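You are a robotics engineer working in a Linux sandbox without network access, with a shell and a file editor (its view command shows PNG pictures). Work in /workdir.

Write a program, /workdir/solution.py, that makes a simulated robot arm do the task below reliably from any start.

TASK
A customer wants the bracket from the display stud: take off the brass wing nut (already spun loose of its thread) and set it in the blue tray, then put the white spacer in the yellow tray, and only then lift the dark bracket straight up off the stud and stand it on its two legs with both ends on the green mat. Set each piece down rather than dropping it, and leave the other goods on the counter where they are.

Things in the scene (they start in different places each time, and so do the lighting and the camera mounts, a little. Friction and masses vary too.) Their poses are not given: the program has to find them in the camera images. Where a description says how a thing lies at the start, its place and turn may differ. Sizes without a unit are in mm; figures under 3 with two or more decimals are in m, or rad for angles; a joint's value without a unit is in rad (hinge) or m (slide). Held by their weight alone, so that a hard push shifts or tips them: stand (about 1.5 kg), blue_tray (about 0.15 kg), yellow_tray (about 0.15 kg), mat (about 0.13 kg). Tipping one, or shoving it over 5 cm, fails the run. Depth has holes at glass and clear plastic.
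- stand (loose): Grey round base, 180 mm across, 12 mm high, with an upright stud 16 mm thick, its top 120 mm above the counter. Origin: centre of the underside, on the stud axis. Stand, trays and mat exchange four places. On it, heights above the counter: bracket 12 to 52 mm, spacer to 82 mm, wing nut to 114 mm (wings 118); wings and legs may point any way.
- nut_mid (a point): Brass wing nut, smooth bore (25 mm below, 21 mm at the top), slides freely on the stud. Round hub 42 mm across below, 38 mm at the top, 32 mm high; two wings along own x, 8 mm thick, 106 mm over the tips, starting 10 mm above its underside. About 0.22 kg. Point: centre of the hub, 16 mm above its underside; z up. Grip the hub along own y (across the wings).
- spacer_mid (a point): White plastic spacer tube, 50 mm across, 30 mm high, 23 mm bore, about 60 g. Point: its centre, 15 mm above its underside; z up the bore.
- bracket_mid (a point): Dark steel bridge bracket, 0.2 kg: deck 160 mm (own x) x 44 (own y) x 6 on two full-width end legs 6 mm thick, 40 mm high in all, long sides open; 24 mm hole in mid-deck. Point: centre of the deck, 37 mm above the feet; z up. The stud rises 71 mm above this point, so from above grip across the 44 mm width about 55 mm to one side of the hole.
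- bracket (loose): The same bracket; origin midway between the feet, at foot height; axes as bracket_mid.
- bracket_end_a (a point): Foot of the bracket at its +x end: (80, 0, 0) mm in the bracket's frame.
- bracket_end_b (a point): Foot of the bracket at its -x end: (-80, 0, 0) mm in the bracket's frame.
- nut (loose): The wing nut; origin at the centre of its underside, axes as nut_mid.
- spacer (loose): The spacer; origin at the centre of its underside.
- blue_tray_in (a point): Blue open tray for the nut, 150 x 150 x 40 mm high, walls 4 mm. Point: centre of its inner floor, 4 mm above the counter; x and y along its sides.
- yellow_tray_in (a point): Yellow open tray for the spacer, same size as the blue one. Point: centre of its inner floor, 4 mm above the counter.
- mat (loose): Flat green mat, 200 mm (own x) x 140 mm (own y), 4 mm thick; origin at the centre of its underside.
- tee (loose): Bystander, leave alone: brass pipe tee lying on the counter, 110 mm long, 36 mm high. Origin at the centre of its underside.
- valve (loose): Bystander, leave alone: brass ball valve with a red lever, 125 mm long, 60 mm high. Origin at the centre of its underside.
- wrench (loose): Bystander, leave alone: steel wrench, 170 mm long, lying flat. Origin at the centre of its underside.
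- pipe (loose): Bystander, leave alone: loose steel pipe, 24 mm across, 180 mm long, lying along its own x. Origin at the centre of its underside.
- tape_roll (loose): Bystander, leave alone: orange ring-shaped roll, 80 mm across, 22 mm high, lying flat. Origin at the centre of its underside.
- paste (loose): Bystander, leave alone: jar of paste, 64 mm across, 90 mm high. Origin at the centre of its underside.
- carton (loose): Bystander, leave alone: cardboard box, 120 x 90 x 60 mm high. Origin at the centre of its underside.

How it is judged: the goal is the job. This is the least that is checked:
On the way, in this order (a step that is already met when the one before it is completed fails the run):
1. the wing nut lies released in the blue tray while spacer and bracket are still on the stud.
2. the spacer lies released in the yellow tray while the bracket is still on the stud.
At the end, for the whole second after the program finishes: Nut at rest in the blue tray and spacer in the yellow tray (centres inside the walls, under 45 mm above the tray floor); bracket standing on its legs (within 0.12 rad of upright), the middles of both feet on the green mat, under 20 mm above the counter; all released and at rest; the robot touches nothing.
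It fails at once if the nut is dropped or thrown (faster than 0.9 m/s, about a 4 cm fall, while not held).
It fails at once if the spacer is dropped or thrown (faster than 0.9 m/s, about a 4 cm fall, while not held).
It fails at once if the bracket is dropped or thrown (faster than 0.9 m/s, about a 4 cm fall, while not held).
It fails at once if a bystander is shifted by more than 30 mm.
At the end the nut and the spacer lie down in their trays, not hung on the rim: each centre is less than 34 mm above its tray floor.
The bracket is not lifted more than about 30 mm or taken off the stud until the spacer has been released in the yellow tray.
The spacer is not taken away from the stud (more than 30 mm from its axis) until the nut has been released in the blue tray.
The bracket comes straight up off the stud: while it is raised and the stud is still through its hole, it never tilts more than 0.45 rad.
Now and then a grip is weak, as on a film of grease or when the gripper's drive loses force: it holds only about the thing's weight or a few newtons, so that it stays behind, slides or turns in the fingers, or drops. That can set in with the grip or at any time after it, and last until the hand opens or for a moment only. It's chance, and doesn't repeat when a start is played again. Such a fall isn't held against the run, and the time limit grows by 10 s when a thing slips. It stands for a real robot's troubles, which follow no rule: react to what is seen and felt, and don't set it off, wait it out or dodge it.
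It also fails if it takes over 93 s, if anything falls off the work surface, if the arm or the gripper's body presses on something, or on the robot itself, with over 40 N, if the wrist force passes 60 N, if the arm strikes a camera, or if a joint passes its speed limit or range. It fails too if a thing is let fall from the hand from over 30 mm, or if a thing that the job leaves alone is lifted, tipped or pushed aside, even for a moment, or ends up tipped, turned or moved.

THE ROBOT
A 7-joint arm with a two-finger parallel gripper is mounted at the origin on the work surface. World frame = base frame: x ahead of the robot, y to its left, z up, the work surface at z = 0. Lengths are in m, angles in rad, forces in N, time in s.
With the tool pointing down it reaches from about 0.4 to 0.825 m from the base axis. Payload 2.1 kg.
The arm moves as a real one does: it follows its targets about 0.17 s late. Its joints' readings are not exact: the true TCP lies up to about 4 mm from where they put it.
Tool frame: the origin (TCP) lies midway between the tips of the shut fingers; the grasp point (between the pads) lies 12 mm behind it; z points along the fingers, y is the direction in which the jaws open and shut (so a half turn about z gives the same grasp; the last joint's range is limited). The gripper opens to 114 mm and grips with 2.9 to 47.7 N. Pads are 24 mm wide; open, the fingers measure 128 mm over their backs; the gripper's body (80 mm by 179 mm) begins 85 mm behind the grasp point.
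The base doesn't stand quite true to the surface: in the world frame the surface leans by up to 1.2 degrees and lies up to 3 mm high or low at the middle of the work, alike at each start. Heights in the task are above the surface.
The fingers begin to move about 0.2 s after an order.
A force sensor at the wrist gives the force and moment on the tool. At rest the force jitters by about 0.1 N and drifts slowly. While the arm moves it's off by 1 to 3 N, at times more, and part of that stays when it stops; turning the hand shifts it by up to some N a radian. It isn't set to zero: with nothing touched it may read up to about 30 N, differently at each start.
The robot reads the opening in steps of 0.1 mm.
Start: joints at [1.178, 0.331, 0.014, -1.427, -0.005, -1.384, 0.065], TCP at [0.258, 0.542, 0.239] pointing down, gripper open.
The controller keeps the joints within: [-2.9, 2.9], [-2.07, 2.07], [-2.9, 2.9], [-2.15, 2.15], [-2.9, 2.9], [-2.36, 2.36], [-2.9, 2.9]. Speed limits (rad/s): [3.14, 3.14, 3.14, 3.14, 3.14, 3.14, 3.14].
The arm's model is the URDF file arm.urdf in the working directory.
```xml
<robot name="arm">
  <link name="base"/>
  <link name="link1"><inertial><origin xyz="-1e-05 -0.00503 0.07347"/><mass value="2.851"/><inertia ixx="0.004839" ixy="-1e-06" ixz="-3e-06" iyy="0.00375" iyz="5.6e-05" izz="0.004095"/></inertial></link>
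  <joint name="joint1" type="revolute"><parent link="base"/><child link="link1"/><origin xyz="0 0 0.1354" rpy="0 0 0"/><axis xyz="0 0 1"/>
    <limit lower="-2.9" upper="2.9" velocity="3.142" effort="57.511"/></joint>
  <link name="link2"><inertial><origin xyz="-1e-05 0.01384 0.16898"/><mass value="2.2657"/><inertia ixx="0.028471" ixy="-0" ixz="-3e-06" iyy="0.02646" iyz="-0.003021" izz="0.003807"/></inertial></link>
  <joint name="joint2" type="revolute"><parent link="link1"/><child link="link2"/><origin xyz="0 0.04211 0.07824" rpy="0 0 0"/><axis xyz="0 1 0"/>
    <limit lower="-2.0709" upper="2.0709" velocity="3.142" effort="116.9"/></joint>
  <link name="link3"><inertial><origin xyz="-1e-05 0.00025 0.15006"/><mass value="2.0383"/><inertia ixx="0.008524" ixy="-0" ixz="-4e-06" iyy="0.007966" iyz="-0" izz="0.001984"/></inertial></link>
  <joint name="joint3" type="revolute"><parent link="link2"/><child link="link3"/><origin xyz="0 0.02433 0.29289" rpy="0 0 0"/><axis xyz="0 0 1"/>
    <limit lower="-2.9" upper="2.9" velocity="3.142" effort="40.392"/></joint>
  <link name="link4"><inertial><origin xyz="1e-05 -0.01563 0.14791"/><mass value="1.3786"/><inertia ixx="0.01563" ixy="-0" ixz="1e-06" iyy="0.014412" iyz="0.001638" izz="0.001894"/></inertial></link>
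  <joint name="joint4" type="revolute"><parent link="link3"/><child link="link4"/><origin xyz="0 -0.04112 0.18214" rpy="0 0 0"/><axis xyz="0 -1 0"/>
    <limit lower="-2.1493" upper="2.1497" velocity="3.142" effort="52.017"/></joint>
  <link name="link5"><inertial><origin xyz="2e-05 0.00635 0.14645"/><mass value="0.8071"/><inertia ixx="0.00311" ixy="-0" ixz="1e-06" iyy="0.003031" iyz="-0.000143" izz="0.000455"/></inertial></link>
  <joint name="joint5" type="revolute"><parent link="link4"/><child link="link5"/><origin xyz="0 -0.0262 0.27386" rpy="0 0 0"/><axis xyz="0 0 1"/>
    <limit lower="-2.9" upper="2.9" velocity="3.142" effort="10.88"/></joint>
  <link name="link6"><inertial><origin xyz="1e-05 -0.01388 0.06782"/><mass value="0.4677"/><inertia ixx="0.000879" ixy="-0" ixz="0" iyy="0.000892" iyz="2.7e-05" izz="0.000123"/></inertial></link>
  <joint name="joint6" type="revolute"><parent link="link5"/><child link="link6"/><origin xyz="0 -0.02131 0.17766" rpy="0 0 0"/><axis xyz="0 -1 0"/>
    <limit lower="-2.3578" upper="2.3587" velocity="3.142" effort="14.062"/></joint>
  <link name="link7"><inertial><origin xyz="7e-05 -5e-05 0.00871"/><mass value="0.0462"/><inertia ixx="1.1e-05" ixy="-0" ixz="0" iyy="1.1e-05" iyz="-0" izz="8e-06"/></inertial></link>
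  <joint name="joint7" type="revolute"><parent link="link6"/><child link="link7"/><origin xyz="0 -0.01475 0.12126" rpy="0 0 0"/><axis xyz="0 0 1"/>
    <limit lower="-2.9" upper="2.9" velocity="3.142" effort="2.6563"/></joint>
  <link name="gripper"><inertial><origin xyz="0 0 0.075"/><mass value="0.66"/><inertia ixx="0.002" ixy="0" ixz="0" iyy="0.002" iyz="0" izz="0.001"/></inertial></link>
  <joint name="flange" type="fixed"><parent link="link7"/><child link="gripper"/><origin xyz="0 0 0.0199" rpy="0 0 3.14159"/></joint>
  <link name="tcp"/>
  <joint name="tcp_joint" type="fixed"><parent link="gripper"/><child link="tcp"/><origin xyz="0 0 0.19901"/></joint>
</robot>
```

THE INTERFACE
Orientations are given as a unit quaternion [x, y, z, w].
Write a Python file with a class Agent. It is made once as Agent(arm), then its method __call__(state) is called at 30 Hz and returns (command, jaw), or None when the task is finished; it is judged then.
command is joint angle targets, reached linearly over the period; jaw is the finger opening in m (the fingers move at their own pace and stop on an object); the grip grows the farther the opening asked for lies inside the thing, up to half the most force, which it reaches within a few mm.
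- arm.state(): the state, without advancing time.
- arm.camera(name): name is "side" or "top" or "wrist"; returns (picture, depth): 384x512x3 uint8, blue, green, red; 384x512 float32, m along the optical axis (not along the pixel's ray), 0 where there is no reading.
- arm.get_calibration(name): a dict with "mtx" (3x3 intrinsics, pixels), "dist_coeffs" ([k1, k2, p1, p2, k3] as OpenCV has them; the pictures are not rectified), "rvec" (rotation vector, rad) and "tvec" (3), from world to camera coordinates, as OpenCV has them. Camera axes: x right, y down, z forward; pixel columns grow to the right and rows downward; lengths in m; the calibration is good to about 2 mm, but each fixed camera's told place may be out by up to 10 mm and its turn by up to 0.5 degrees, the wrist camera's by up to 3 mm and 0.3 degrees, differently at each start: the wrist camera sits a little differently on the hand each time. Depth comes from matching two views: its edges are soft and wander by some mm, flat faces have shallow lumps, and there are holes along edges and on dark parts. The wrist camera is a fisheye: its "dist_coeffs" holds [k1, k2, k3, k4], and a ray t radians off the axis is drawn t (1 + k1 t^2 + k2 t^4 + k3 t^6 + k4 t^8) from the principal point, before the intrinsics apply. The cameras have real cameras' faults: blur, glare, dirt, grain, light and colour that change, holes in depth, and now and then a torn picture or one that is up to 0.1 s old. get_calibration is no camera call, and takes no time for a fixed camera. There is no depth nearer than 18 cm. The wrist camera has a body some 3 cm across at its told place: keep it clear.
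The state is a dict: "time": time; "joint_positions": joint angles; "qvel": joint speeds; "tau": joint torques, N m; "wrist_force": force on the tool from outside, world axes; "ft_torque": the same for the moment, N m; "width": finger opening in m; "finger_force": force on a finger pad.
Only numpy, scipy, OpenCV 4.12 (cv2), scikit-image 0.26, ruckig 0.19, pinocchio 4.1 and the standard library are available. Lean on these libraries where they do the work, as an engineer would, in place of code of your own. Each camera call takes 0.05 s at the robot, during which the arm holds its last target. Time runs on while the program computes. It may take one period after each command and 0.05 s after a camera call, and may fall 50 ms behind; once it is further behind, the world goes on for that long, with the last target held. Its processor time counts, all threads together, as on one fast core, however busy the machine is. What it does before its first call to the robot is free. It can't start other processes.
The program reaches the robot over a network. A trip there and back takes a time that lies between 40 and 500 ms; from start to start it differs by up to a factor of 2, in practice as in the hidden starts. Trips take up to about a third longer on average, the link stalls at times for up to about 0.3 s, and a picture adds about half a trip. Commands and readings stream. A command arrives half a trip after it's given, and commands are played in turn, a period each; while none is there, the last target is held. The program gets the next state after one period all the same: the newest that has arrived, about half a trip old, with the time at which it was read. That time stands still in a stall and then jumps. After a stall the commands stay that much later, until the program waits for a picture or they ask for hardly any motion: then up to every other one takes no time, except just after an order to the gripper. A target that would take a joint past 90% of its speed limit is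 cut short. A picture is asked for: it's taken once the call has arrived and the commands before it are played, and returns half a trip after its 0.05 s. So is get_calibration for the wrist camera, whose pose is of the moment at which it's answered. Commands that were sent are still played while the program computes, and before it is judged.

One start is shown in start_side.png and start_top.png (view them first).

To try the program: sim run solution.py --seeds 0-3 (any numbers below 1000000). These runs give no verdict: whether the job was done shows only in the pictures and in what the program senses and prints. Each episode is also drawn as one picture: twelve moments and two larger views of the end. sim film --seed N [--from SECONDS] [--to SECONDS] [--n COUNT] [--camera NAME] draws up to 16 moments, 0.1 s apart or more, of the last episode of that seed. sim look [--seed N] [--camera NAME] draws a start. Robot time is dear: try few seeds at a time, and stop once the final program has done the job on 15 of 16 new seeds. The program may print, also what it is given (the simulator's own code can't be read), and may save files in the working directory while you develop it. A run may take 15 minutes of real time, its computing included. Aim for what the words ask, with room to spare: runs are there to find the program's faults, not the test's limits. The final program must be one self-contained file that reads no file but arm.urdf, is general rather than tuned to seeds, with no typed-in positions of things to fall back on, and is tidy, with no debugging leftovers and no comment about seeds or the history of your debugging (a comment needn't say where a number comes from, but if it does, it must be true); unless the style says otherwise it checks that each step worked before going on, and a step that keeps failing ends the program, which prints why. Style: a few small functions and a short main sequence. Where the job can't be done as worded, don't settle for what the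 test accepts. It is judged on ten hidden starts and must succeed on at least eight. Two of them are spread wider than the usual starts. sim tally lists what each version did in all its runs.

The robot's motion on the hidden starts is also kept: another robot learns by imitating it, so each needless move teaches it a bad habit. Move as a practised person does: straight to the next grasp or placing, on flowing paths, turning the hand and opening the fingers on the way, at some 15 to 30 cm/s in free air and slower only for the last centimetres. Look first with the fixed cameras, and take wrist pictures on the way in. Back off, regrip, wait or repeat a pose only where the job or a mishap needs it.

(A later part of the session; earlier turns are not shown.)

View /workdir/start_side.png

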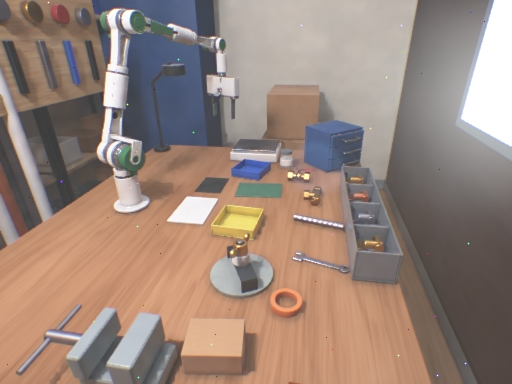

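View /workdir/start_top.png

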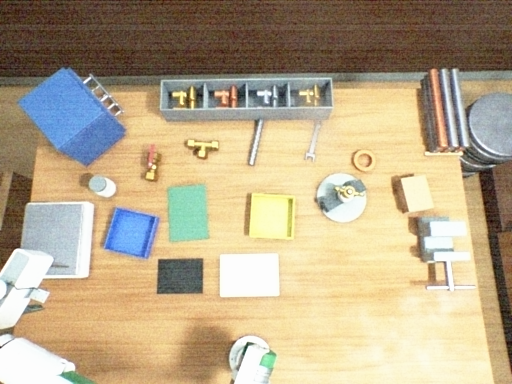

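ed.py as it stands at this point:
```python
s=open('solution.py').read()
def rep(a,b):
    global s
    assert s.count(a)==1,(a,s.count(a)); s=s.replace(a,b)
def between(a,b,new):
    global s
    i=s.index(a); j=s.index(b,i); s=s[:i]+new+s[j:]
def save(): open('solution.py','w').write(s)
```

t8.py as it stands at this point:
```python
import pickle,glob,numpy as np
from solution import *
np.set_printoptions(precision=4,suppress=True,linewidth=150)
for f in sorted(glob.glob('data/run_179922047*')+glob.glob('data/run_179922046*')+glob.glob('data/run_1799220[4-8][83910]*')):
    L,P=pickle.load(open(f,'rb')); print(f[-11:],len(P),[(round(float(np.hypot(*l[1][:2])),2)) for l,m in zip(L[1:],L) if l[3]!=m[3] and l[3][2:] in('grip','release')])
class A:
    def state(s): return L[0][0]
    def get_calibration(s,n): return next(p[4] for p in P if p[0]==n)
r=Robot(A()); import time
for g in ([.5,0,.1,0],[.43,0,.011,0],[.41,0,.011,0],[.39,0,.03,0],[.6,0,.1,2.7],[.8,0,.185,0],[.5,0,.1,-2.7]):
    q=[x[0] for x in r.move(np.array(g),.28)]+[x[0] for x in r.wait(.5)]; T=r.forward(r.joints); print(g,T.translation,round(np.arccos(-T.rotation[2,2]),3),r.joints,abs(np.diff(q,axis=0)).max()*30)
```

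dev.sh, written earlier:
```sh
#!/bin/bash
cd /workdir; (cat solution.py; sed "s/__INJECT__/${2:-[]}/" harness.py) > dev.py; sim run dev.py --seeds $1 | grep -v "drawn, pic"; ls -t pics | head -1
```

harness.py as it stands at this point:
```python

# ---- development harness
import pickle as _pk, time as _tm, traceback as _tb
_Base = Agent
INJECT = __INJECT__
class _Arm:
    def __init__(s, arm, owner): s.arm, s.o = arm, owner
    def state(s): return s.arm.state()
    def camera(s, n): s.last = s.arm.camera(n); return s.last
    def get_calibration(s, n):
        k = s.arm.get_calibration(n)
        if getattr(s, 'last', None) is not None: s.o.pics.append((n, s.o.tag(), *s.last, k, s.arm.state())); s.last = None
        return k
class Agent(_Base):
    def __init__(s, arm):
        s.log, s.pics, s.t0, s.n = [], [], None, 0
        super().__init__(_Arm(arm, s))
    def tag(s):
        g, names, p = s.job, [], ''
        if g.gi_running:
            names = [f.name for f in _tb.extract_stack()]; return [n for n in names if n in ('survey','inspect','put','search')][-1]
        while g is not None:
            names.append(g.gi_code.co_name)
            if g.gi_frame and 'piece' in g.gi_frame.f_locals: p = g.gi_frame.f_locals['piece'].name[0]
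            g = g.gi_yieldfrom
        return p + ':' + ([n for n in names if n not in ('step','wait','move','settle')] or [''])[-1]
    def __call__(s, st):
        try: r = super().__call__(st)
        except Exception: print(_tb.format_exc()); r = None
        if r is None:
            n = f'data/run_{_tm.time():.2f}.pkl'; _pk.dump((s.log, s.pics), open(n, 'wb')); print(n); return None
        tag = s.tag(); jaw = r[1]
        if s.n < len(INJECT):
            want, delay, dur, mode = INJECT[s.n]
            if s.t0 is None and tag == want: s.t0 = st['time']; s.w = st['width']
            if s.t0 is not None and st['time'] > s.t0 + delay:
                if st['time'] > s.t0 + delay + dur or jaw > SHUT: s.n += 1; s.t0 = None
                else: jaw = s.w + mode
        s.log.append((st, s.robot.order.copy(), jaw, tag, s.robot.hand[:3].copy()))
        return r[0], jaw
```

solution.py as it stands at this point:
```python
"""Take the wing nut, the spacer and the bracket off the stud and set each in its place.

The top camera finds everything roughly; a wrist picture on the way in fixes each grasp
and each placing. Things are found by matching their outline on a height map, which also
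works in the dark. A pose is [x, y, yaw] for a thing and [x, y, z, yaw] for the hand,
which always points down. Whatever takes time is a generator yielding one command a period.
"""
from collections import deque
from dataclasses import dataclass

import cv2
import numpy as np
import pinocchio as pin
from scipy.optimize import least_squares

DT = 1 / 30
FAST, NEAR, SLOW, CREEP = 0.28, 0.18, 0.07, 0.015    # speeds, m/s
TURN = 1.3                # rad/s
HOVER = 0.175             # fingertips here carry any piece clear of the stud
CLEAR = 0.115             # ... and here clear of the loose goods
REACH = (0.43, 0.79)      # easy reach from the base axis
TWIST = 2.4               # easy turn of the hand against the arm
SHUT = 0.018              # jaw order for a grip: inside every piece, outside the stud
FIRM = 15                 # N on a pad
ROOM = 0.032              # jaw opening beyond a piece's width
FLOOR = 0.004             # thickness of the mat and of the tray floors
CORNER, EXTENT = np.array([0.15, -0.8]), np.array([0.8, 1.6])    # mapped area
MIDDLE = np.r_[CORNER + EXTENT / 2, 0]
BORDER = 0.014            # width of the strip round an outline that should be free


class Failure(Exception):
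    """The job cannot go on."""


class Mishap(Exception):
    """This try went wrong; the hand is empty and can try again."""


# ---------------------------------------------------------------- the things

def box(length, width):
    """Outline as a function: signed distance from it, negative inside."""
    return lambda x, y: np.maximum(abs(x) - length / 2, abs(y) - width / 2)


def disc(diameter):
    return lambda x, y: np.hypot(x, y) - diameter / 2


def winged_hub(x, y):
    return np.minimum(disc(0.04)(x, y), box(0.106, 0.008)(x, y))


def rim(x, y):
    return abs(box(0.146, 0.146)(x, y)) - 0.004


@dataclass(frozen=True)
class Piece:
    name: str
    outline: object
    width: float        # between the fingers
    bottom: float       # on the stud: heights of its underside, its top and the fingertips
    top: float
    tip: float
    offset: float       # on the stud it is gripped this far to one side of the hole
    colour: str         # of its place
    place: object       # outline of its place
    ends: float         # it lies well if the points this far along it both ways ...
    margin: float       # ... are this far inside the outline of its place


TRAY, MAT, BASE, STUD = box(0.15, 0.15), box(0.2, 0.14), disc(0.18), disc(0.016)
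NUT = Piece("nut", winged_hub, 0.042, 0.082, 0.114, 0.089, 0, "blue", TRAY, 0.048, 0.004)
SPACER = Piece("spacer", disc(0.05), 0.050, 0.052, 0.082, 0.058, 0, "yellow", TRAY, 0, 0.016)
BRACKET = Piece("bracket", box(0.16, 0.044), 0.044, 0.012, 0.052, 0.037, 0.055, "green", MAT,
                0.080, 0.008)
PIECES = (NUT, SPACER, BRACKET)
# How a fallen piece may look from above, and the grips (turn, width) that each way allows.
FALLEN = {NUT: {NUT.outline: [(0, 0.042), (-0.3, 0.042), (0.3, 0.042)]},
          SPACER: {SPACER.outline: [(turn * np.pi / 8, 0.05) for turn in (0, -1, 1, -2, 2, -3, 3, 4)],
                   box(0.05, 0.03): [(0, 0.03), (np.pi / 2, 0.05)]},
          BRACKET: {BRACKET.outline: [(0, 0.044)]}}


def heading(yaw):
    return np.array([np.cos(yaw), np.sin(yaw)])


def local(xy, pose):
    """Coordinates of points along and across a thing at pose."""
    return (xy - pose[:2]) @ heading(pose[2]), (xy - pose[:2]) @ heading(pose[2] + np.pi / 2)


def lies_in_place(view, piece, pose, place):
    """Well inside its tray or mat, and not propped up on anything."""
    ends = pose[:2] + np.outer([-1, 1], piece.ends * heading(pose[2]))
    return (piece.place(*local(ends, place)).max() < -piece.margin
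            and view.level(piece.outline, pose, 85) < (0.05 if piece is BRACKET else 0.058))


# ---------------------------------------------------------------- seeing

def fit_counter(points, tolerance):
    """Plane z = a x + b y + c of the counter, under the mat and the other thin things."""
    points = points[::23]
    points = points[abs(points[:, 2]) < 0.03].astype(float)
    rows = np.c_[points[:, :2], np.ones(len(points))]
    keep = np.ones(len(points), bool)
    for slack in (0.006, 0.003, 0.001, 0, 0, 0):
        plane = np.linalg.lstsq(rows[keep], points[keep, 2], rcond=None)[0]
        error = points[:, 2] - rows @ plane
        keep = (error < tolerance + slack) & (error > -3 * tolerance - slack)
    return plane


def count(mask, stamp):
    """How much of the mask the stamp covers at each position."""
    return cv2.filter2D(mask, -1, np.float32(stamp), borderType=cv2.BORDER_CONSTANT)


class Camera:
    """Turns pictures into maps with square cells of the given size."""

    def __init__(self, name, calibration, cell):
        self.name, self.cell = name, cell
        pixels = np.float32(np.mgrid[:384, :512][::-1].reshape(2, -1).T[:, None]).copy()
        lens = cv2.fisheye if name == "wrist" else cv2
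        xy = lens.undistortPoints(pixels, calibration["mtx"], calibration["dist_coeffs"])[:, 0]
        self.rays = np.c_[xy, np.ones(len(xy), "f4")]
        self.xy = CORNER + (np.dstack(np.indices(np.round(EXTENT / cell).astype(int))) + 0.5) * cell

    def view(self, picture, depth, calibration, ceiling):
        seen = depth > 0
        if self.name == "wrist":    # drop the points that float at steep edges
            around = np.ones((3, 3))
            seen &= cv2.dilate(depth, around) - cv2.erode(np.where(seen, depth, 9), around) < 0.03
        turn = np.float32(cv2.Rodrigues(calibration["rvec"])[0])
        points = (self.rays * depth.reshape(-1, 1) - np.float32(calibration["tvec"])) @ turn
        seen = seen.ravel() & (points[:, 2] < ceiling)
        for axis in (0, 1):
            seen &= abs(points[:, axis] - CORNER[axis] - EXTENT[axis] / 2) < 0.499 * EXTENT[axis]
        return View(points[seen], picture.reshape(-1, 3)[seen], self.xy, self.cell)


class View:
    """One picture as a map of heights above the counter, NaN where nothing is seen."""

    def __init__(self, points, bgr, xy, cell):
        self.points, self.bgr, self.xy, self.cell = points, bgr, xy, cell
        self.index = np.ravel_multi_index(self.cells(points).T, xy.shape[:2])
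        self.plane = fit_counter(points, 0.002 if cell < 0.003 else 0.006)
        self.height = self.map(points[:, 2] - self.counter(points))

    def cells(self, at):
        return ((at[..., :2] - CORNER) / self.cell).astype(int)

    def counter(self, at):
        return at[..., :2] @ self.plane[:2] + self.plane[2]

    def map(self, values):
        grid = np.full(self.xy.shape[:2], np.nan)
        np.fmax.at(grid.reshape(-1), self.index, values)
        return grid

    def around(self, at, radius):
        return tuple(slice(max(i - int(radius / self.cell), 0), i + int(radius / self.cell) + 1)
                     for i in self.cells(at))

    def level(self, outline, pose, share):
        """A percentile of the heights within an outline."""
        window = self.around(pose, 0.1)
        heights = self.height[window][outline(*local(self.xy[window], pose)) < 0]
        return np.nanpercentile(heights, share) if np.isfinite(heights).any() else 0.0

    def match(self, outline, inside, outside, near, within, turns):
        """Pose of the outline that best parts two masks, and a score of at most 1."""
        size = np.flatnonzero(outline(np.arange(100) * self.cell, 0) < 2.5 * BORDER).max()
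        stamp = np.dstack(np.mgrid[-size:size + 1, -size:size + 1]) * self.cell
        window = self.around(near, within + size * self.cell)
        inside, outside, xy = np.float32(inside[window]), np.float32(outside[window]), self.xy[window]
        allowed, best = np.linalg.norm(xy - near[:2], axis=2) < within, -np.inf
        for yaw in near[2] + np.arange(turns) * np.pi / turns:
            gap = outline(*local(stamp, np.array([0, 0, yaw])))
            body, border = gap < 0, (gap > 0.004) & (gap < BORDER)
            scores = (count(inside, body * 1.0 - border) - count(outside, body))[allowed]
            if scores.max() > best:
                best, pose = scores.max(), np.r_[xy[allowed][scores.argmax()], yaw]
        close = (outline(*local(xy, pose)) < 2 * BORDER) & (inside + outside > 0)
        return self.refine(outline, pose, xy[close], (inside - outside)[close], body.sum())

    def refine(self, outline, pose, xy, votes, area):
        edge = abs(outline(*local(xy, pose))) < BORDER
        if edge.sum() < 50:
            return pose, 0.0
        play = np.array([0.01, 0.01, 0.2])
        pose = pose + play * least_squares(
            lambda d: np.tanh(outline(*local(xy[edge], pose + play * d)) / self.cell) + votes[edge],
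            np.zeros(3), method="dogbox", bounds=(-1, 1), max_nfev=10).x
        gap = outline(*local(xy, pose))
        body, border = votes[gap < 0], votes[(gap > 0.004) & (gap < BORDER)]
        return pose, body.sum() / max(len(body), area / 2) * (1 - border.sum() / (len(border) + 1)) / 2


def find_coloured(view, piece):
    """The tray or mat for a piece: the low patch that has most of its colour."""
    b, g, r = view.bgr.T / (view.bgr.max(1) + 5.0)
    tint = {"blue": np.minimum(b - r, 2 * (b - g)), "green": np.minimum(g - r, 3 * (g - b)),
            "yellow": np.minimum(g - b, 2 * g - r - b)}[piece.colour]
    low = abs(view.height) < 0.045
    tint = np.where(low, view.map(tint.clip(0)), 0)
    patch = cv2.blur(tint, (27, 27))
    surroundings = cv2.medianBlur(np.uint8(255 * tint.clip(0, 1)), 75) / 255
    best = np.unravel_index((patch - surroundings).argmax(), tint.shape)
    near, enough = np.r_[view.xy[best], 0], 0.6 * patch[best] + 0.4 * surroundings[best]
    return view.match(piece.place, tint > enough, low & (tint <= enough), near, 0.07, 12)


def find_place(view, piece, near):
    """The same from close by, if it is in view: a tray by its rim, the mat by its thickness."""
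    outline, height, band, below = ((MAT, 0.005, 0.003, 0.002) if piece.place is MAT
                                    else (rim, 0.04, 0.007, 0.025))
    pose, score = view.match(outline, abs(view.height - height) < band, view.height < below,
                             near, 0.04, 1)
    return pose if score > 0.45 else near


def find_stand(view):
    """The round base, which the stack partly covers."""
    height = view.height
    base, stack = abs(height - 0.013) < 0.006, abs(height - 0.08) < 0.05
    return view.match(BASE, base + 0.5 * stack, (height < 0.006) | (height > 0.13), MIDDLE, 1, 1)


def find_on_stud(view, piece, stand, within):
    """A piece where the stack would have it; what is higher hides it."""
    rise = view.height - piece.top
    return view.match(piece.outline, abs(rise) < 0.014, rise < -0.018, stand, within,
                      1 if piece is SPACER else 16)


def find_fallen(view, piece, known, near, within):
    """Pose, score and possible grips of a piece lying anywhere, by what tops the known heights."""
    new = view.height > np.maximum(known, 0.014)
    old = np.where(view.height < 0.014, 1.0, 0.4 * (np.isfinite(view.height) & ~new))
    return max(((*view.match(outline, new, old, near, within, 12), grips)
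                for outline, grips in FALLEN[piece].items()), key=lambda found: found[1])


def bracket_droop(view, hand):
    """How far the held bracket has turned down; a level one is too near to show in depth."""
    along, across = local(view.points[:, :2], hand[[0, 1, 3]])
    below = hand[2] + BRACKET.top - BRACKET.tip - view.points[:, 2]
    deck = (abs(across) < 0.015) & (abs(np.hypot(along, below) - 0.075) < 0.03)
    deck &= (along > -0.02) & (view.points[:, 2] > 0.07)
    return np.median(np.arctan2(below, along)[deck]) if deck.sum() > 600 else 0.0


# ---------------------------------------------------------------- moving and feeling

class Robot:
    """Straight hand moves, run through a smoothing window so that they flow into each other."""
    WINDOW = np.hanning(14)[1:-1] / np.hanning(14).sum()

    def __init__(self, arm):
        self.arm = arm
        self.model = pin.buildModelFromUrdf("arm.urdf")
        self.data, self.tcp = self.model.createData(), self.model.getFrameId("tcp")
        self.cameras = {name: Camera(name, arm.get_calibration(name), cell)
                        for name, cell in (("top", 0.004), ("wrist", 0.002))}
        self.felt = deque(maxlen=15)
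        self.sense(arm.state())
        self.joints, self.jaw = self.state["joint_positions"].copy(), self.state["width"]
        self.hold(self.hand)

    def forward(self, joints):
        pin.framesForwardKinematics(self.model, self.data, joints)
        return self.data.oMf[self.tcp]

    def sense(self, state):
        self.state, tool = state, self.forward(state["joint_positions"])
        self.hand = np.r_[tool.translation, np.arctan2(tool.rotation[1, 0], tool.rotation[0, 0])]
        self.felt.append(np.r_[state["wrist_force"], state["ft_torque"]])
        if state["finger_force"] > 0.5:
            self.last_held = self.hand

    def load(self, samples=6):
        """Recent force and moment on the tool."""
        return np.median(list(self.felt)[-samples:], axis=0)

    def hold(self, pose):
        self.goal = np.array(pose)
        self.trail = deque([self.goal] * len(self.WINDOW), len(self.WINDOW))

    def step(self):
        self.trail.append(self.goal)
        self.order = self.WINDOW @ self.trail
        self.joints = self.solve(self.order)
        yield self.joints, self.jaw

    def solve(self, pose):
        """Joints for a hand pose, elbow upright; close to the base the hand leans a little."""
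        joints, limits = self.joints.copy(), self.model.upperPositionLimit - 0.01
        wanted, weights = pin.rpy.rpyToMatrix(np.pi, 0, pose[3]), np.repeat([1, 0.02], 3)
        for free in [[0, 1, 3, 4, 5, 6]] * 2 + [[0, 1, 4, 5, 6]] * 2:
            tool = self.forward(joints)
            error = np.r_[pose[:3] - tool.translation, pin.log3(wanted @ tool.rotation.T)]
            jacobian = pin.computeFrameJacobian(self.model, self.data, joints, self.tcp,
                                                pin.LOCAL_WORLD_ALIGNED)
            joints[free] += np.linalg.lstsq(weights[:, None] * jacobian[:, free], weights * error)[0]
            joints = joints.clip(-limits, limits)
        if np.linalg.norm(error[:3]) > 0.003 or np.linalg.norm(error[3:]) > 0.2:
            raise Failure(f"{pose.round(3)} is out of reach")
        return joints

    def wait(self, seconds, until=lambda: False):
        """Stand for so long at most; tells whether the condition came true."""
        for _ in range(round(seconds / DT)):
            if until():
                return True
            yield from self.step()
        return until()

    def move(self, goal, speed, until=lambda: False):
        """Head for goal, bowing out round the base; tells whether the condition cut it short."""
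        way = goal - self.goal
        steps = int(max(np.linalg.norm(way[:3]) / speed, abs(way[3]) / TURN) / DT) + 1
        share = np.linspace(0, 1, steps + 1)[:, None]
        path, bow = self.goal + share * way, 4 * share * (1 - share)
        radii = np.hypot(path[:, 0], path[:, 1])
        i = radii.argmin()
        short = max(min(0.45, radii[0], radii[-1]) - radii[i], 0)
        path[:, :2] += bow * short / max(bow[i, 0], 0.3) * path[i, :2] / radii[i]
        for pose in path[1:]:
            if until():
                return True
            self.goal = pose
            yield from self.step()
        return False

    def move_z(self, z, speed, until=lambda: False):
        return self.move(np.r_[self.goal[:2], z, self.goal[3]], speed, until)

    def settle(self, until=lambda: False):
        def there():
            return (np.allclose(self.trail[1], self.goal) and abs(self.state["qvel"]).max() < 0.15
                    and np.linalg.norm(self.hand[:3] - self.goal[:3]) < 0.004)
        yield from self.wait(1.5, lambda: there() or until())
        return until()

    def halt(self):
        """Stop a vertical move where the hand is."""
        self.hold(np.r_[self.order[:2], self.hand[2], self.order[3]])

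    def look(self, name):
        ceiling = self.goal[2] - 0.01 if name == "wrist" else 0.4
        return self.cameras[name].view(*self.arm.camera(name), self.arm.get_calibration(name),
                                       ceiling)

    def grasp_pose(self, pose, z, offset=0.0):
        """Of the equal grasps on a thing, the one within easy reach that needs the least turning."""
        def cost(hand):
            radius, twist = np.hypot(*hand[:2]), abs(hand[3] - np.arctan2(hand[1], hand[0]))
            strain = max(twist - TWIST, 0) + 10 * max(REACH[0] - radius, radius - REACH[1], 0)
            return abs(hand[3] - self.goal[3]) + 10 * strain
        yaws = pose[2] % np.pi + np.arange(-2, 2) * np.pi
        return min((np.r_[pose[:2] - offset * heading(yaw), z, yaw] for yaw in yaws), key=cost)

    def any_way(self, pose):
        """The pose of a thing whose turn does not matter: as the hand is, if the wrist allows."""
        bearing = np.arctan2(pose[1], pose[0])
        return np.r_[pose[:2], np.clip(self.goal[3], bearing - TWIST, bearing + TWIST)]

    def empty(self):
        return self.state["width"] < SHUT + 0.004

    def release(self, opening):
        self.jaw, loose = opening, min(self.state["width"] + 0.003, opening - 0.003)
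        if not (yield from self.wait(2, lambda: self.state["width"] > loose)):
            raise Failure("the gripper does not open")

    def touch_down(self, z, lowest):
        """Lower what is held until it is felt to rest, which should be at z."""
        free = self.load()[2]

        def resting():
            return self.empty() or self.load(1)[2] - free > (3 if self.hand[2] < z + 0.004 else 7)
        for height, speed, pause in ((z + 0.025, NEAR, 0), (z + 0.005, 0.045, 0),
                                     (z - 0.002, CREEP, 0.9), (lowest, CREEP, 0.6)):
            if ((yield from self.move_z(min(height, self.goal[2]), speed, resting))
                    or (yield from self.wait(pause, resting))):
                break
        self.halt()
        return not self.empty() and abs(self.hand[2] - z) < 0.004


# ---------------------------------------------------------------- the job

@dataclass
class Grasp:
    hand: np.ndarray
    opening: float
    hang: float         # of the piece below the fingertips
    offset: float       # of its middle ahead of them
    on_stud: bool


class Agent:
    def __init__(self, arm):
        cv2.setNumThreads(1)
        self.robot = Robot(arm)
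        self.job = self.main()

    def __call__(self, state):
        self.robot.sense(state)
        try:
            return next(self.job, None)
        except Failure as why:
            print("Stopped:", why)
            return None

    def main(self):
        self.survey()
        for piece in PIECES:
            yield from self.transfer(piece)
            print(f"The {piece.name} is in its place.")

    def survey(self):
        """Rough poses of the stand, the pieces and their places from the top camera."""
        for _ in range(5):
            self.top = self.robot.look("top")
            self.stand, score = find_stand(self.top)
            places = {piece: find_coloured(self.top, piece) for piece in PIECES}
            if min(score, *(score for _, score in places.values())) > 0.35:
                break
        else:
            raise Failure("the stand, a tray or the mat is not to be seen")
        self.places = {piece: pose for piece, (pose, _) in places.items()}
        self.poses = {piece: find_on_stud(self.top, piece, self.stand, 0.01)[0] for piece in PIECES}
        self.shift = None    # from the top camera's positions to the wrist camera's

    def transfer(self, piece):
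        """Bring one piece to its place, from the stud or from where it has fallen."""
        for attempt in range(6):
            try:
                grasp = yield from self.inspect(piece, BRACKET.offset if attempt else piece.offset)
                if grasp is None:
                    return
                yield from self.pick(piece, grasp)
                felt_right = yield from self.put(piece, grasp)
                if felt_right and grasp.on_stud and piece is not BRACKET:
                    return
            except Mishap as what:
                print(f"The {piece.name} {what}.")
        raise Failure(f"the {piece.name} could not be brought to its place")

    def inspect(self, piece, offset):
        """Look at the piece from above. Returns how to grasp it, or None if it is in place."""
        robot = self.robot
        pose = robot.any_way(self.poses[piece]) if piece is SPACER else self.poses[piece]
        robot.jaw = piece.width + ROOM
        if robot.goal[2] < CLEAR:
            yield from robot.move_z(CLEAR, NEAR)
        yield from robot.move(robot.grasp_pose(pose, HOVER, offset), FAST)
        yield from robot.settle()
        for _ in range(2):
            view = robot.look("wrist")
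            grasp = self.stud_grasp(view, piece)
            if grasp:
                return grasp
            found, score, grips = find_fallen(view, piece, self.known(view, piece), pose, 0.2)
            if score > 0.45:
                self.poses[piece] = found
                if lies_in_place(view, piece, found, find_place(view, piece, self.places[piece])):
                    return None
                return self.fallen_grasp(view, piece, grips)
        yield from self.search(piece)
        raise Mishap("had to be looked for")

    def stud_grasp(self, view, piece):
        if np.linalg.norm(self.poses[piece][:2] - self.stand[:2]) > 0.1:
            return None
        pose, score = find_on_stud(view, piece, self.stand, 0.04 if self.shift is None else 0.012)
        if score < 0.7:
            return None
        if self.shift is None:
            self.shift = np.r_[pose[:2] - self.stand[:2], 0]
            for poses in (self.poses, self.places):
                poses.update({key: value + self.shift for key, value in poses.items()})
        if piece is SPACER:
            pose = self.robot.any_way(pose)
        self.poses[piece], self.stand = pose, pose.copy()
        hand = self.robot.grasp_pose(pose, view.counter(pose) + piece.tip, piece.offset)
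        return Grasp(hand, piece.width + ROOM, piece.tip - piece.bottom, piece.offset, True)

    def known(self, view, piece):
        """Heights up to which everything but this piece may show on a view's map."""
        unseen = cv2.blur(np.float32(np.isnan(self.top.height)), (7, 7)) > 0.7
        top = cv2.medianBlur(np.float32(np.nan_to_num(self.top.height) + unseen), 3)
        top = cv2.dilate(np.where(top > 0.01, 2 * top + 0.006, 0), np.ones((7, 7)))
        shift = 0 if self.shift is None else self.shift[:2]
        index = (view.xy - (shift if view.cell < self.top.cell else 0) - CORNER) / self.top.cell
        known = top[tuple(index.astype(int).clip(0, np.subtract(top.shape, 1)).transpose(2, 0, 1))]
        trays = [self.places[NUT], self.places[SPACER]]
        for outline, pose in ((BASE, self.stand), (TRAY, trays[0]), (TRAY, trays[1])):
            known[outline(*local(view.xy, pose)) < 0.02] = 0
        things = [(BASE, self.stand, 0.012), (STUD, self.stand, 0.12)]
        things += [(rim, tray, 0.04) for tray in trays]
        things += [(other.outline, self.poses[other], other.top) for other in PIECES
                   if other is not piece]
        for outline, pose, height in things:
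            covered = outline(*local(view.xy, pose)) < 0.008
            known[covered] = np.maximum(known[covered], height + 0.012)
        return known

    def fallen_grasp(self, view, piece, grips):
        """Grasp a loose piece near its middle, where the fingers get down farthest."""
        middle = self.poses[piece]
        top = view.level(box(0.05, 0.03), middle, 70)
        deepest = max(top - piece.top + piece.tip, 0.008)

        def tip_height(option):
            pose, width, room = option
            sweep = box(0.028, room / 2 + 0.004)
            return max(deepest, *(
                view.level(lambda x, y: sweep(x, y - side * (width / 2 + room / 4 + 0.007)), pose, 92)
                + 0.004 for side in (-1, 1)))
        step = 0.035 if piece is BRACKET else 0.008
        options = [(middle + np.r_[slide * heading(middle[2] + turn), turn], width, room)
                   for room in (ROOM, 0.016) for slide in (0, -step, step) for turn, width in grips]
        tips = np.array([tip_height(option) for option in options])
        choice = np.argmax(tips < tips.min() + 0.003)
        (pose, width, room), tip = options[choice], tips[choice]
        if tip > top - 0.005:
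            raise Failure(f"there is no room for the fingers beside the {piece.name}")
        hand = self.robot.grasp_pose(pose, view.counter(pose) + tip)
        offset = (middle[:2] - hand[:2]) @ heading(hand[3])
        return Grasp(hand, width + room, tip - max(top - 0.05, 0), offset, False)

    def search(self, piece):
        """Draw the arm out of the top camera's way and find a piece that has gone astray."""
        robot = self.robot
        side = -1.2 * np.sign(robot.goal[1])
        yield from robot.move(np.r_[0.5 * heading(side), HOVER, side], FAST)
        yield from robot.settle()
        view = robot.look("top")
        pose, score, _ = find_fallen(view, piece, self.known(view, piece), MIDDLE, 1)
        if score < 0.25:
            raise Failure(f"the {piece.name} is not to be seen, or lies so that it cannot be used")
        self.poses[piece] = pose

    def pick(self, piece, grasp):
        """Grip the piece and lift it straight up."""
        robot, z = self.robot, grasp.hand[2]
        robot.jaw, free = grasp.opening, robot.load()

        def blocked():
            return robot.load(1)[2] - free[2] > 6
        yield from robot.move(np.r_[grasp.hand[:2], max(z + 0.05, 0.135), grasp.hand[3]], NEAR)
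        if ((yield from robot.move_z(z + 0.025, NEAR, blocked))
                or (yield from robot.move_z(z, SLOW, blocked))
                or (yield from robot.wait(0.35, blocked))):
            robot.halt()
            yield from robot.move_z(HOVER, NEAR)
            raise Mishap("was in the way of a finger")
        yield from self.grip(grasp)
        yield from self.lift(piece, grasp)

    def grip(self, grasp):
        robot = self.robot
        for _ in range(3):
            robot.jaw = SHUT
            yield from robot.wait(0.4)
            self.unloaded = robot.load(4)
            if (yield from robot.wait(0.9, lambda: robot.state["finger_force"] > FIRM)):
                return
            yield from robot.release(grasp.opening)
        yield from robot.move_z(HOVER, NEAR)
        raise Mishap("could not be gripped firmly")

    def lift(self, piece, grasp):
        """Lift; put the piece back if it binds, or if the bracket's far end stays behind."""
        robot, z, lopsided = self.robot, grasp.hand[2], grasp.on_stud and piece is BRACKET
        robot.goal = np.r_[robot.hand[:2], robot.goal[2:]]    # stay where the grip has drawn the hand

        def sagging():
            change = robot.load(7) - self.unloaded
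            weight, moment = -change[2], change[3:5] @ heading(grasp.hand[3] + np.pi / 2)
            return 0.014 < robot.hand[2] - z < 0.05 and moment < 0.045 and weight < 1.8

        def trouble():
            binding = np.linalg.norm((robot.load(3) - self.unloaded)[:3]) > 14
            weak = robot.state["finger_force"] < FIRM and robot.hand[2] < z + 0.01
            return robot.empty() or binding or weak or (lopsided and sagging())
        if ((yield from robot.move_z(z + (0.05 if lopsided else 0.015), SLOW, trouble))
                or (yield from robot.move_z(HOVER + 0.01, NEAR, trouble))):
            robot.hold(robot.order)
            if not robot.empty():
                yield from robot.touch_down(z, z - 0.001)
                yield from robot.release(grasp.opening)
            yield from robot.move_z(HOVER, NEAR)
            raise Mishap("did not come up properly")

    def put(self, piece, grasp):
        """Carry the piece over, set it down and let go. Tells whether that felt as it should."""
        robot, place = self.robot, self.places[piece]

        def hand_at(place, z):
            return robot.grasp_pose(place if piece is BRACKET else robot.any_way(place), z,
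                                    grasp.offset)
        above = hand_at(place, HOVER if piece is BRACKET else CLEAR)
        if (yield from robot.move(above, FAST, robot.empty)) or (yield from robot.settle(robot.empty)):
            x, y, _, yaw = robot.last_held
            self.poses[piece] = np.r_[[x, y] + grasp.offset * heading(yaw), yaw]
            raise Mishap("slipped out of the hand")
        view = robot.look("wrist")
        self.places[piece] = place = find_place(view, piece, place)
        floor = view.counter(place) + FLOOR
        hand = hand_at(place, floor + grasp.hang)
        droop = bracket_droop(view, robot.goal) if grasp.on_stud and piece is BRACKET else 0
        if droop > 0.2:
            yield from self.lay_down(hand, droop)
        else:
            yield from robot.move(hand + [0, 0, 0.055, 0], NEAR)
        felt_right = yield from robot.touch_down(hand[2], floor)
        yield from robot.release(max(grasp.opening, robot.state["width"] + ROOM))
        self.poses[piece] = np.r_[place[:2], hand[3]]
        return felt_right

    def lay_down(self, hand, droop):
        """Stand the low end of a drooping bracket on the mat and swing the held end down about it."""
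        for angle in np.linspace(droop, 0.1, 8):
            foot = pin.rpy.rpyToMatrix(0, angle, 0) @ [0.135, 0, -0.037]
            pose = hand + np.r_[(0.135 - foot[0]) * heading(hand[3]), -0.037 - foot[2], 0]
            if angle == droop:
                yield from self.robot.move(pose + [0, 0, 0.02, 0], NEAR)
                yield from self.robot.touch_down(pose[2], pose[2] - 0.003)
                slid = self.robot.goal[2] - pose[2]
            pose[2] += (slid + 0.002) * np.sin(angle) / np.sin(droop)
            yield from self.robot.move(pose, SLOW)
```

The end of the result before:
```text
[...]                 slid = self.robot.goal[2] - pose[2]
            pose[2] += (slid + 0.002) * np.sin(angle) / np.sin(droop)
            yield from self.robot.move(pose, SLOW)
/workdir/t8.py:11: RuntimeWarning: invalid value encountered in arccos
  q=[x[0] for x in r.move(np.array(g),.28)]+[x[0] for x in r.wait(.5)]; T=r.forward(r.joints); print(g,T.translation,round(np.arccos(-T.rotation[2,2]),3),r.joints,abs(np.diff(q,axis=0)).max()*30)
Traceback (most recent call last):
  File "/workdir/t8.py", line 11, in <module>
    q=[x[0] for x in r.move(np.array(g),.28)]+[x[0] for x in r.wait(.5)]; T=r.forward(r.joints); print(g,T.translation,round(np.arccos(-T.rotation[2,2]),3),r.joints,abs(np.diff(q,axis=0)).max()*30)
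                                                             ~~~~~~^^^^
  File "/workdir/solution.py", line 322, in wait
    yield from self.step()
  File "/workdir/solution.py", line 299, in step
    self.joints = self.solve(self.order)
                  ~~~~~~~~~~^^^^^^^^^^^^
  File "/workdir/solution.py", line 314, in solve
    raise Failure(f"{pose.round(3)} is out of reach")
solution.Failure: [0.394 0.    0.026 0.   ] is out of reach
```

```bash
cd /workdir; python3 - <<'E'
from ed import *
import ed
rep("[[0, 1, 4, 5, 6]] * 2","[[0, 1, 4, 5, 6]] * 3")
rep("            joints[free] += np.linalg.lstsq(weights[:, None] * jacobian[:, free], weights * error)[0]","            joints[free] += np.linalg.lstsq(weights @ jacobian[:, free], weights @ error)[0]")
rep("np.repeat([1, 0.02], 3)","np.diag(np.repeat([1, 0.02], 3))")
rep("        wanted, weights = pin.rpy.rpyToMatrix(np.pi, 0, pose[3]), np.diag(np.repeat([1, 0.02], 3))","        wanted = pin.rpy.rpyToMatrix(np.pi, 0, pose[3])\n        weights = np.diag([1, 1, 1, 0.02, 0.02, 0.02])")
rep("        for free in [[0, 1, 3, 4, 5, 6]] * 2 + [[0, 1, 4, 5, 6]] * 3:","        for free in [[0, 1, 3, 4, 5, 6]] * 2 + [[0, 1, 4, 5, 6]] * 3:    # joint 4 may be at its stop")
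rep("# joint 4 may be at its stop","# joint 4 may run out")
between("        for height, speed, pause in","        return not self.empty() and",'''        for height, speed in ((z + 0.025, NEAR), (z + 0.005, 0.045)):
            if (yield from self.move_z(min(height, self.goal[2]), speed, resting)):
                self.halt()
                yield from self.wait(0.15)    # a jolt passes, a contact stays
                break
        for height in (z - 0.002, lowest):
            if ((yield from self.move_z(min(height, self.goal[2]), CREEP, resting))
                    or (yield from self.wait(0.9, resting))):
                break
        self.halt()
''')
rep('''FALLEN = {NUT: {NUT.outline: [(0, 0.042), (-0.3, 0.042), (0.3, 0.042)]},
          SPACER: {SPACER.outline: [(turn * np.pi / 8, 0.05) for turn in (0, -1, 1, -2, 2, -3, 3, 4)],
                   box(0.05, 0.03): [(0, 0.03), (np.pi / 2, 0.05)]},
          BRACKET: {BRACKET.outline: [(0, 0.044)]}}''','''FALLEN = {NUT: {NUT.outline: [(0, 0.042), (-0.3, 0.042), (0.3, 0.042)]},
          SPACER: {SPACER.outline: [(turn * np.pi / 8, 0.05) for turn in range(8)],
                   box(0.05, 0.03): [(0, 0.03), (np.pi / 2, 0.05)]},
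          BRACKET: {BRACKET.outline: [(0, 0.044)]}}''')
rep('''        inside, outside, xy = np.float32(inside[window]), np.float32(outside[window]), self.xy[window]
''','''        inside, outside = np.float32(inside[window]), np.float32(outside[window])
        xy = self.xy[window]
''')
rep('''    def refine(self, outline, pose, xy, votes, area):
''','''    def refine(self, outline, pose, xy, votes, area):
        """Fit the outline's edge finely, and score how full it is and how free its border."""
''')
rep('''        return pose, body.sum() / max(len(body), area / 2) * (1 - border.sum() / (len(border) + 1)) / 2''','''        full, free = body.sum() / max(len(body), area / 2), -border.sum() / (len(border) + 1)
        return pose, full * (1 + free) / 2''')
rep('"""Of the equal grasps on a thing, the one within easy reach that needs the least turning."""','"""Of the equal grasps on a thing, the one in easy reach that needs the least turning."""')
rep('''    def settle(self, until=lambda: False):
''','''    def settle(self, until=lambda: False):
        """Let the arm arrive; tells whether the condition came true first."""
''')
i=ed.s.index("# ---------------------------------------------------------------- the job")
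ed.s=ed.s[:i]+'''# ---------------------------------------------------------------- knowing where things are

@dataclass
class Grasp:
    hand: np.ndarray
    opening: float
    hang: float         # of the piece below the fingertips
    offset: float       # of its middle ahead of them
    on_stud: bool


class Scene:
    """The poses of the stand, the pieces and their places, first as the top camera has them."""

    def __init__(self, robot):
        for _ in range(5):
            self.top = robot.look("top")
            self.stand, score = find_stand(self.top)
            places = {piece: find_coloured(self.top, piece) for piece in PIECES}
            if min(score, *(found[1] for found in places.values())) > 0.35:
                break
        else:
            raise Failure("the stand, a tray or the mat is not to be seen")
        self.places = {piece: found[0] for piece, found in places.items()}
        self.poses = {piece: find_on_stud(self.top, piece, self.stand, 0.01)[0] for piece in PIECES}
        self.shift = np.zeros(3)    # from the top camera's positions to the wrist camera's

    def seen_on_stud(self, view, piece):
        """Whether a wrist view shows the piece on the stud; the first one corrects all poses."""
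        first = not self.shift.any()
        pose, score = find_on_stud(view, piece, self.stand, 0.04 if first else 0.012)
        if score < 0.7:
            return False
        if first:
            self.shift[:2] = pose[:2] - self.stand[:2]
            for known in (*self.poses.values(), *self.places.values()):
                known += self.shift
        self.poses[piece], self.stand = pose, pose.copy()
        return True

    def background(self, view, piece, shift):
        """Heights up to which everything but this piece may show on a view's map."""
        unseen = cv2.blur(np.float32(np.isnan(self.top.height)), (7, 7)) > 0.7
        first = cv2.medianBlur(np.float32(np.nan_to_num(self.top.height) + unseen), 3)
        first = cv2.dilate(np.where(first > 0.01, 2 * first + 0.006, 0), np.ones((7, 7)))
        cells = self.top.cells(view.xy - shift[:2]).clip(0, np.subtract(first.shape, 1))
        heights, trays = first[cells[..., 0], cells[..., 1]], (self.places[NUT], self.places[SPACER])
        for outline, pose in ((BASE, self.stand), (TRAY, trays[0]), (TRAY, trays[1])):
            heights[outline(*local(view.xy, pose)) < 0.02] = 0
        things = [(BASE, self.stand, 0.012), (STUD, self.stand, 0.12)]
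        things += [(rim, tray, 0.04) for tray in trays]
        things += [(it.outline, self.poses[it], it.top) for it in PIECES if it is not piece]
        for outline, pose, height in things:
            covered = outline(*local(view.xy, pose)) < 0.008
            heights[covered] = np.maximum(heights[covered], height + 0.012)
        return heights


def stud_grasp(robot, view, piece, pose):
    pose = robot.any_way(pose) if piece is SPACER else pose
    hand = robot.grasp_pose(pose, view.counter(pose) + piece.tip, piece.offset)
    return Grasp(hand, piece.width + ROOM, piece.tip - piece.bottom, piece.offset, True)


def fallen_grasp(robot, view, piece, middle, grips):
    """Grasp a loose piece near its middle, where the fingers get down farthest."""
    def obstacle(pose, width, room):
        sweep, aside = box(0.028, room / 2 + 0.004), width / 2 + room / 4 + 0.007
        return max(view.level(lambda x, y: sweep(x, y - side), pose, 92) for side in (-aside, aside))
    step, top = 0.035 if piece is BRACKET else 0.008, view.level(box(0.05, 0.03), middle, 70)
    options = [(middle + np.r_[slide * heading(middle[2] + turn), turn], width, room)
               for room in (ROOM, 0.016) for slide in (0, -step, step) for turn, width in grips]
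    tips = np.array([max(obstacle(*option) + 0.004, top - piece.top + piece.tip, 0.008)
                     for option in options])
    choice = np.argmax(tips < tips.min() + 0.003)
    (pose, width, room), tip = options[choice], tips[choice]
    if tip > top - 0.005:
        raise Failure(f"there is no room for the fingers beside the {piece.name}")
    hand = robot.grasp_pose(pose, view.counter(pose) + tip)
    offset = (middle[:2] - hand[:2]) @ heading(hand[3])
    return Grasp(hand, width + room, tip - max(top - 0.05, 0), offset, False)


# ---------------------------------------------------------------- the job

def inspect(robot, scene, piece, offset):
    """Look at the piece from above. Returns how to grasp it, or None if it is in its place."""
    pose = robot.any_way(scene.poses[piece]) if piece is SPACER else scene.poses[piece]
    robot.jaw = piece.width + ROOM
    if robot.goal[2] < CLEAR:
        yield from robot.move_z(CLEAR, NEAR)
    yield from robot.move(robot.grasp_pose(pose, HOVER, offset), FAST)
    yield from robot.settle()
    for _ in range(2 if np.linalg.norm(pose[:2] - scene.stand[:2]) < 0.1 else 0):
        view = robot.look("wrist")
        if scene.seen_on_stud(view, piece):
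            return stud_grasp(robot, view, piece, scene.poses[piece])
    for _ in range(2):
        view = robot.look("wrist")
        background = scene.background(view, piece, scene.shift)
        found, score, grips = find_fallen(view, piece, background, pose, 0.2)
        if score > 0.45:
            scene.poses[piece] = found
            if lies_in_place(view, piece, found, find_place(view, piece, scene.places[piece])):
                return None
            return fallen_grasp(robot, view, piece, found, grips)
    yield from search(robot, scene, piece)
    raise Mishap("had to be looked for")


def search(robot, scene, piece):
    """Draw the arm out of the top camera's way and find a piece that has gone astray."""
    side = -1.2 * np.sign(robot.goal[1])
    yield from robot.move(np.r_[0.5 * heading(side), HOVER, side], FAST)
    yield from robot.settle()
    view = robot.look("top")
    pose, score, _ = find_fallen(view, piece, scene.background(view, piece, np.zeros(3)), MIDDLE, 1)
    if score < 0.25:
        raise Failure(f"the {piece.name} is not to be seen, or lies so that it cannot be used")
    scene.poses[piece] = pose


def reach(robot, grasp):
    """Bring the open fingers down round the piece."""
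    robot.jaw, free, z = grasp.opening, robot.load()[2], grasp.hand[2]

    def blocked():
        return robot.load(1)[2] - free > 6
    yield from robot.move(np.r_[grasp.hand[:2], max(z + 0.05, 0.135), grasp.hand[3]], NEAR)
    if ((yield from robot.move_z(z + 0.025, NEAR, blocked))
            or (yield from robot.move_z(z, SLOW, blocked))
            or (yield from robot.wait(0.35, blocked))):
        robot.halt()
        yield from robot.move_z(HOVER, NEAR)
        raise Mishap("was in the way of a finger")


def grip(robot, grasp):
    """Close until the grip is firm. Returns the load on the tool while it was still empty."""
    for _ in range(3):
        robot.jaw = SHUT
        yield from robot.wait(0.4)
        unloaded = robot.load(4)
        if (yield from robot.wait(0.9, robot.firm)):
            robot.goal = np.r_[robot.hand[:2], robot.goal[2:]]    # where the grip drew the hand
            return unloaded
        yield from robot.release(grasp.opening)
    yield from robot.move_z(HOVER, NEAR)
    raise Mishap("could not be gripped firmly")


def lift(robot, piece, grasp, unloaded):
    """Straight up; back down if the grip gives, the piece binds or the bracket's far end lags."""
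    z, lopsided = grasp.hand[2], grasp.on_stud and piece is BRACKET

    def trouble():
        raised, change = robot.hand[2] - z, robot.load(7) - unloaded
        weight, moment = -change[2], change[3:5] @ heading(grasp.hand[3] + np.pi / 2)
        sagging = lopsided and 0.014 < raised < 0.05 and moment < 0.045 and weight < 1.8
        binding = np.linalg.norm((robot.load(3) - unloaded)[:3]) > 14
        return robot.empty() or sagging or binding or (raised < 0.01 and not robot.firm())
    if ((yield from robot.move_z(z + (0.05 if lopsided else 0.015), SLOW, trouble))
            or (yield from robot.move_z(HOVER + 0.01, NEAR, trouble))):
        robot.hold(robot.order)
        if not robot.empty():
            yield from robot.touch_down(z, z)
        yield from robot.release(grasp.opening)
        yield from robot.move_z(HOVER, NEAR)
        raise Mishap("did not come up properly")


def put(robot, scene, piece, grasp):
    """Carry the piece over, set it down and let go. Tells whether that felt as it should."""
    def hand_at(place, z):
        pose = place if piece is BRACKET else robot.any_way(place)
        return robot.grasp_pose(pose, z, grasp.offset)
    above = hand_at(scene.places[piece], HOVER if piece is BRACKET else CLEAR)
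    if (yield from robot.move(above, FAST, robot.empty)) or (yield from robot.settle(robot.empty)):
        x, y, _, yaw = robot.last_held
        scene.poses[piece] = np.r_[[x, y] + grasp.offset * heading(yaw), yaw]
        raise Mishap("slipped out of the hand")
    view = robot.look("wrist")
    scene.places[piece] = place = find_place(view, piece, scene.places[piece])
    floor = view.counter(place) + FLOOR
    hand = hand_at(place, floor + grasp.hang)
    droop = bracket_droop(view, robot.goal) if grasp.on_stud and piece is BRACKET else 0
    if droop > 0.2:
        yield from lay_down(robot, hand, droop)
    else:
        yield from robot.move(hand + [0, 0, 0.055, 0], NEAR)
    felt_right = yield from robot.touch_down(hand[2], floor)
    yield from robot.release(max(grasp.opening, robot.state["width"] + ROOM))
    scene.poses[piece] = np.r_[place[:2], hand[3]]
    return felt_right


def lay_down(robot, hand, droop):
    """Stand the low end of a drooping bracket on the mat and swing the held end down about it."""
    def pose_at(angle):
        foot = np.array([BRACKET.offset + BRACKET.ends, 0, -0.037])
        ahead, _, up = foot - pin.rpy.rpyToMatrix(0, angle, 0) @ foot
        return hand + np.r_[ahead * heading(hand[3]), up, 0]
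    start = pose_at(droop)
    yield from robot.move(start + [0, 0, 0.02, 0], NEAR)
    yield from robot.touch_down(start[2], start[2])
    extra = (robot.goal[2] - start[2] + 0.002) / np.sin(droop)    # it may have slid, too
    for angle in np.linspace(droop, 0.1, 8):
        yield from robot.move(pose_at(angle) + [0, 0, extra * np.sin(angle), 0], SLOW)


def transfer(robot, scene, piece):
    """Bring a piece to its place. Unless it was plainly felt to rest in its tray, look again."""
    for attempt in range(6):
        try:
            grasp = yield from inspect(robot, scene, piece, ASIDE if attempt else piece.offset)
            if grasp is None:
                return
            yield from reach(robot, grasp)
            unloaded = yield from grip(robot, grasp)
            yield from lift(robot, piece, grasp, unloaded)
            felt_right = yield from put(robot, scene, piece, grasp)
            if felt_right and grasp.on_stud and piece.place is TRAY:
                return
        except Mishap as what:
            print(f"The {piece.name} {what}.")
    raise Failure(f"the {piece.name} could not be brought to its place")


def main(robot):
    scene = Scene(robot)
    for piece in PIECES:
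        yield from transfer(robot, scene, piece)
        print(f"The {piece.name} is in its place.")


class Agent:
    def __init__(self, arm):
        cv2.setNumThreads(1)
        self.robot = Robot(arm)
        self.job = main(self.robot)

    def __call__(self, state):
        self.robot.sense(state)
        try:
            return next(self.job, None)
        except Failure as why:
            print("Stopped:", why)
            return None
'''
rep("    def empty(self):",'''    def firm(self):
        return self.state["finger_force"] > 15

    def empty(self):''')
rep("FIRM = 15                 # N on a pad\n","")
rep("FLOOR = 0.004 ","ASIDE = 0.055             # this far back from a thing the fingers hide little around it\nFLOOR = 0.004 ")
rep("def find_fallen(view, piece, known,","def find_fallen(view, piece, background,")
rep("np.maximum(known, 0.014)","np.maximum(background, 0.014)")
rep("by what tops the known heights","by what tops the background")
rep("        heights, trays = first[cells[..., 0], cells[..., 1]], (self.places[NUT], self.places[SPACER])","        heights = first[cells[..., 0], cells[..., 1]]\n        trays = self.places[NUT], self.places[SPACER]")
rep("        return max(view.level(lambda x, y: sweep(x, y - side), pose, 92) for side in (-aside, aside))","        return max(view.level(lambda x, y: sweep(x, y - dy), pose, 92) for dy in (-aside, aside))")
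rep("which always points down.","which points down.")
save()
E
sed -i "s/('survey','inspect'/('main','inspect'/" harness.py; awk 'length>100{print FILENAME": "FNR}' solution.py; wc -l solution.py; python3 t8.py 2>&1 | tail -8
./dev.sh 26-29 "[('n:put',0.7,0.3,0.005),('s:put',0.4,0.3,0.005),('b:put',0.3,19,0.0002)]"
```

```text
658 solution.py
0801.01.pkl 9 [0.59, 0.52, 0.59, 0.61, 0.61, 0.61, 0.61, 0.61]
[0.5, 0, 0.1, 0] [0.5 0.  0.1] 0.0 [ 0.059   0.2375  0.0172 -1.8804 -0.0048 -1.0237  0.0783] 0.5942651676512595
[0.43, 0, 0.011, 0] [0.43  0.    0.011] 0.0 [ 0.0706  0.2388  0.0172 -2.1315 -0.0059 -0.7713  0.0915] 0.5836246210542417
[0.41, 0, 0.011, 0] [0.4101 0.     0.011 ] 0.048 [ 0.0662  0.2328  0.0172 -2.1397  0.0087 -0.8158  0.077 ] 0.2477953791278431
[0.39, 0, 0.03, 0] [0.3901 0.     0.03  ] 0.087 [ 0.0634  0.1892  0.0172 -2.1397  0.0189 -0.8982  0.0681] 0.3614556687754322
[0.6, 0, 0.1, 2.7] [ 0.6 -0.   0.1] 0.0 [ 0.0486  0.4247  0.0172 -1.6195 -0.008  -1.0975 -2.632 ] 1.304620614704357
[0.8, 0, 0.185, 0] [0.8   0.    0.185] 0.0 [ 0.0393  0.8185  0.0172 -0.7794 -0.0126 -1.5437  0.0515] 1.2784125995554607
[0.5, 0, 0.1, -2.7] [0.5 0.  0.1] 0.0 [ 0.059   0.2375  0.0172 -1.8804 -0.0048 -1.0237  2.7783] 1.302221592574373
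seed 26: ran (85.15 s, 2.87 s of it while the program computed)
  peaks (forces smoothed over 0.04 s; joint_speed as a share of its limit): {'wrist_N': 7.66, 'joint_speed': 0.49}
  printed:
    The nut slipped out of the hand.
    The nut is in its place.
    The spacer slipped out of the hand.
    The spacer is in its place.
    The bracket had to be looked for.
    The bracket had to be looked for.
    The bracket had to be looked for.
    The bracket had to be looked for.
    The bracket had to be looked for.
    Stopped: the bracket could not be brought to its place
    data/run_1799221436.50.pkl
seed 27: ran (84.33 s, 2.85 s of it while the program computed)
  peaks (forces smoothed over 0.04 s; joint_speed as a share of its limit): {'wrist_N': 13.22, 'joint_speed': 0.44}
  printed:
    The nut slipped out of the hand.
    The nut is in its place.
    The spacer slipped out of the hand.
    The spacer is in its place.
    The bracket had to be looked for.
    The bracket had to be looked for.
    The bracket had to be looked for.
    The bracket had to be looked for.
    The bracket had to be looked for.
    Stopped: the bracket could not be brought to its place
    data/run_1799221466.26.pkl
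seed 28: ran (55.22 s, 1.2 s of it while the program computed)
  peaks (forces smoothed over 0.04 s; joint_speed as a share of its limit): {'wrist_N': 5.6, 'joint_speed': 0.3}
  printed:
    The nut slipped out of the hand.
    The nut is in its place.
    The spacer slipped out of the hand.
    The spacer is in its place.
    The bracket is in its place.
    data/run_1799221335.39.pkl
seed 29: ran (62.93 s, 1.32 s of it while the program computed)
  peaks (forces smoothed over 0.04 s; joint_speed as a share of its limit): {'wrist_N': 7.85, 'joint_speed': 0.55}
  printed:
    The nut slipped out of the hand.
    The nut is in its place.
    The spacer did not come up properly.
    The spacer slipped out of the hand.
    The spacer is in its place.
    The bracket is in its place.
    data/run_1799221382.96.pkl
4 run
film_36_29.png
```

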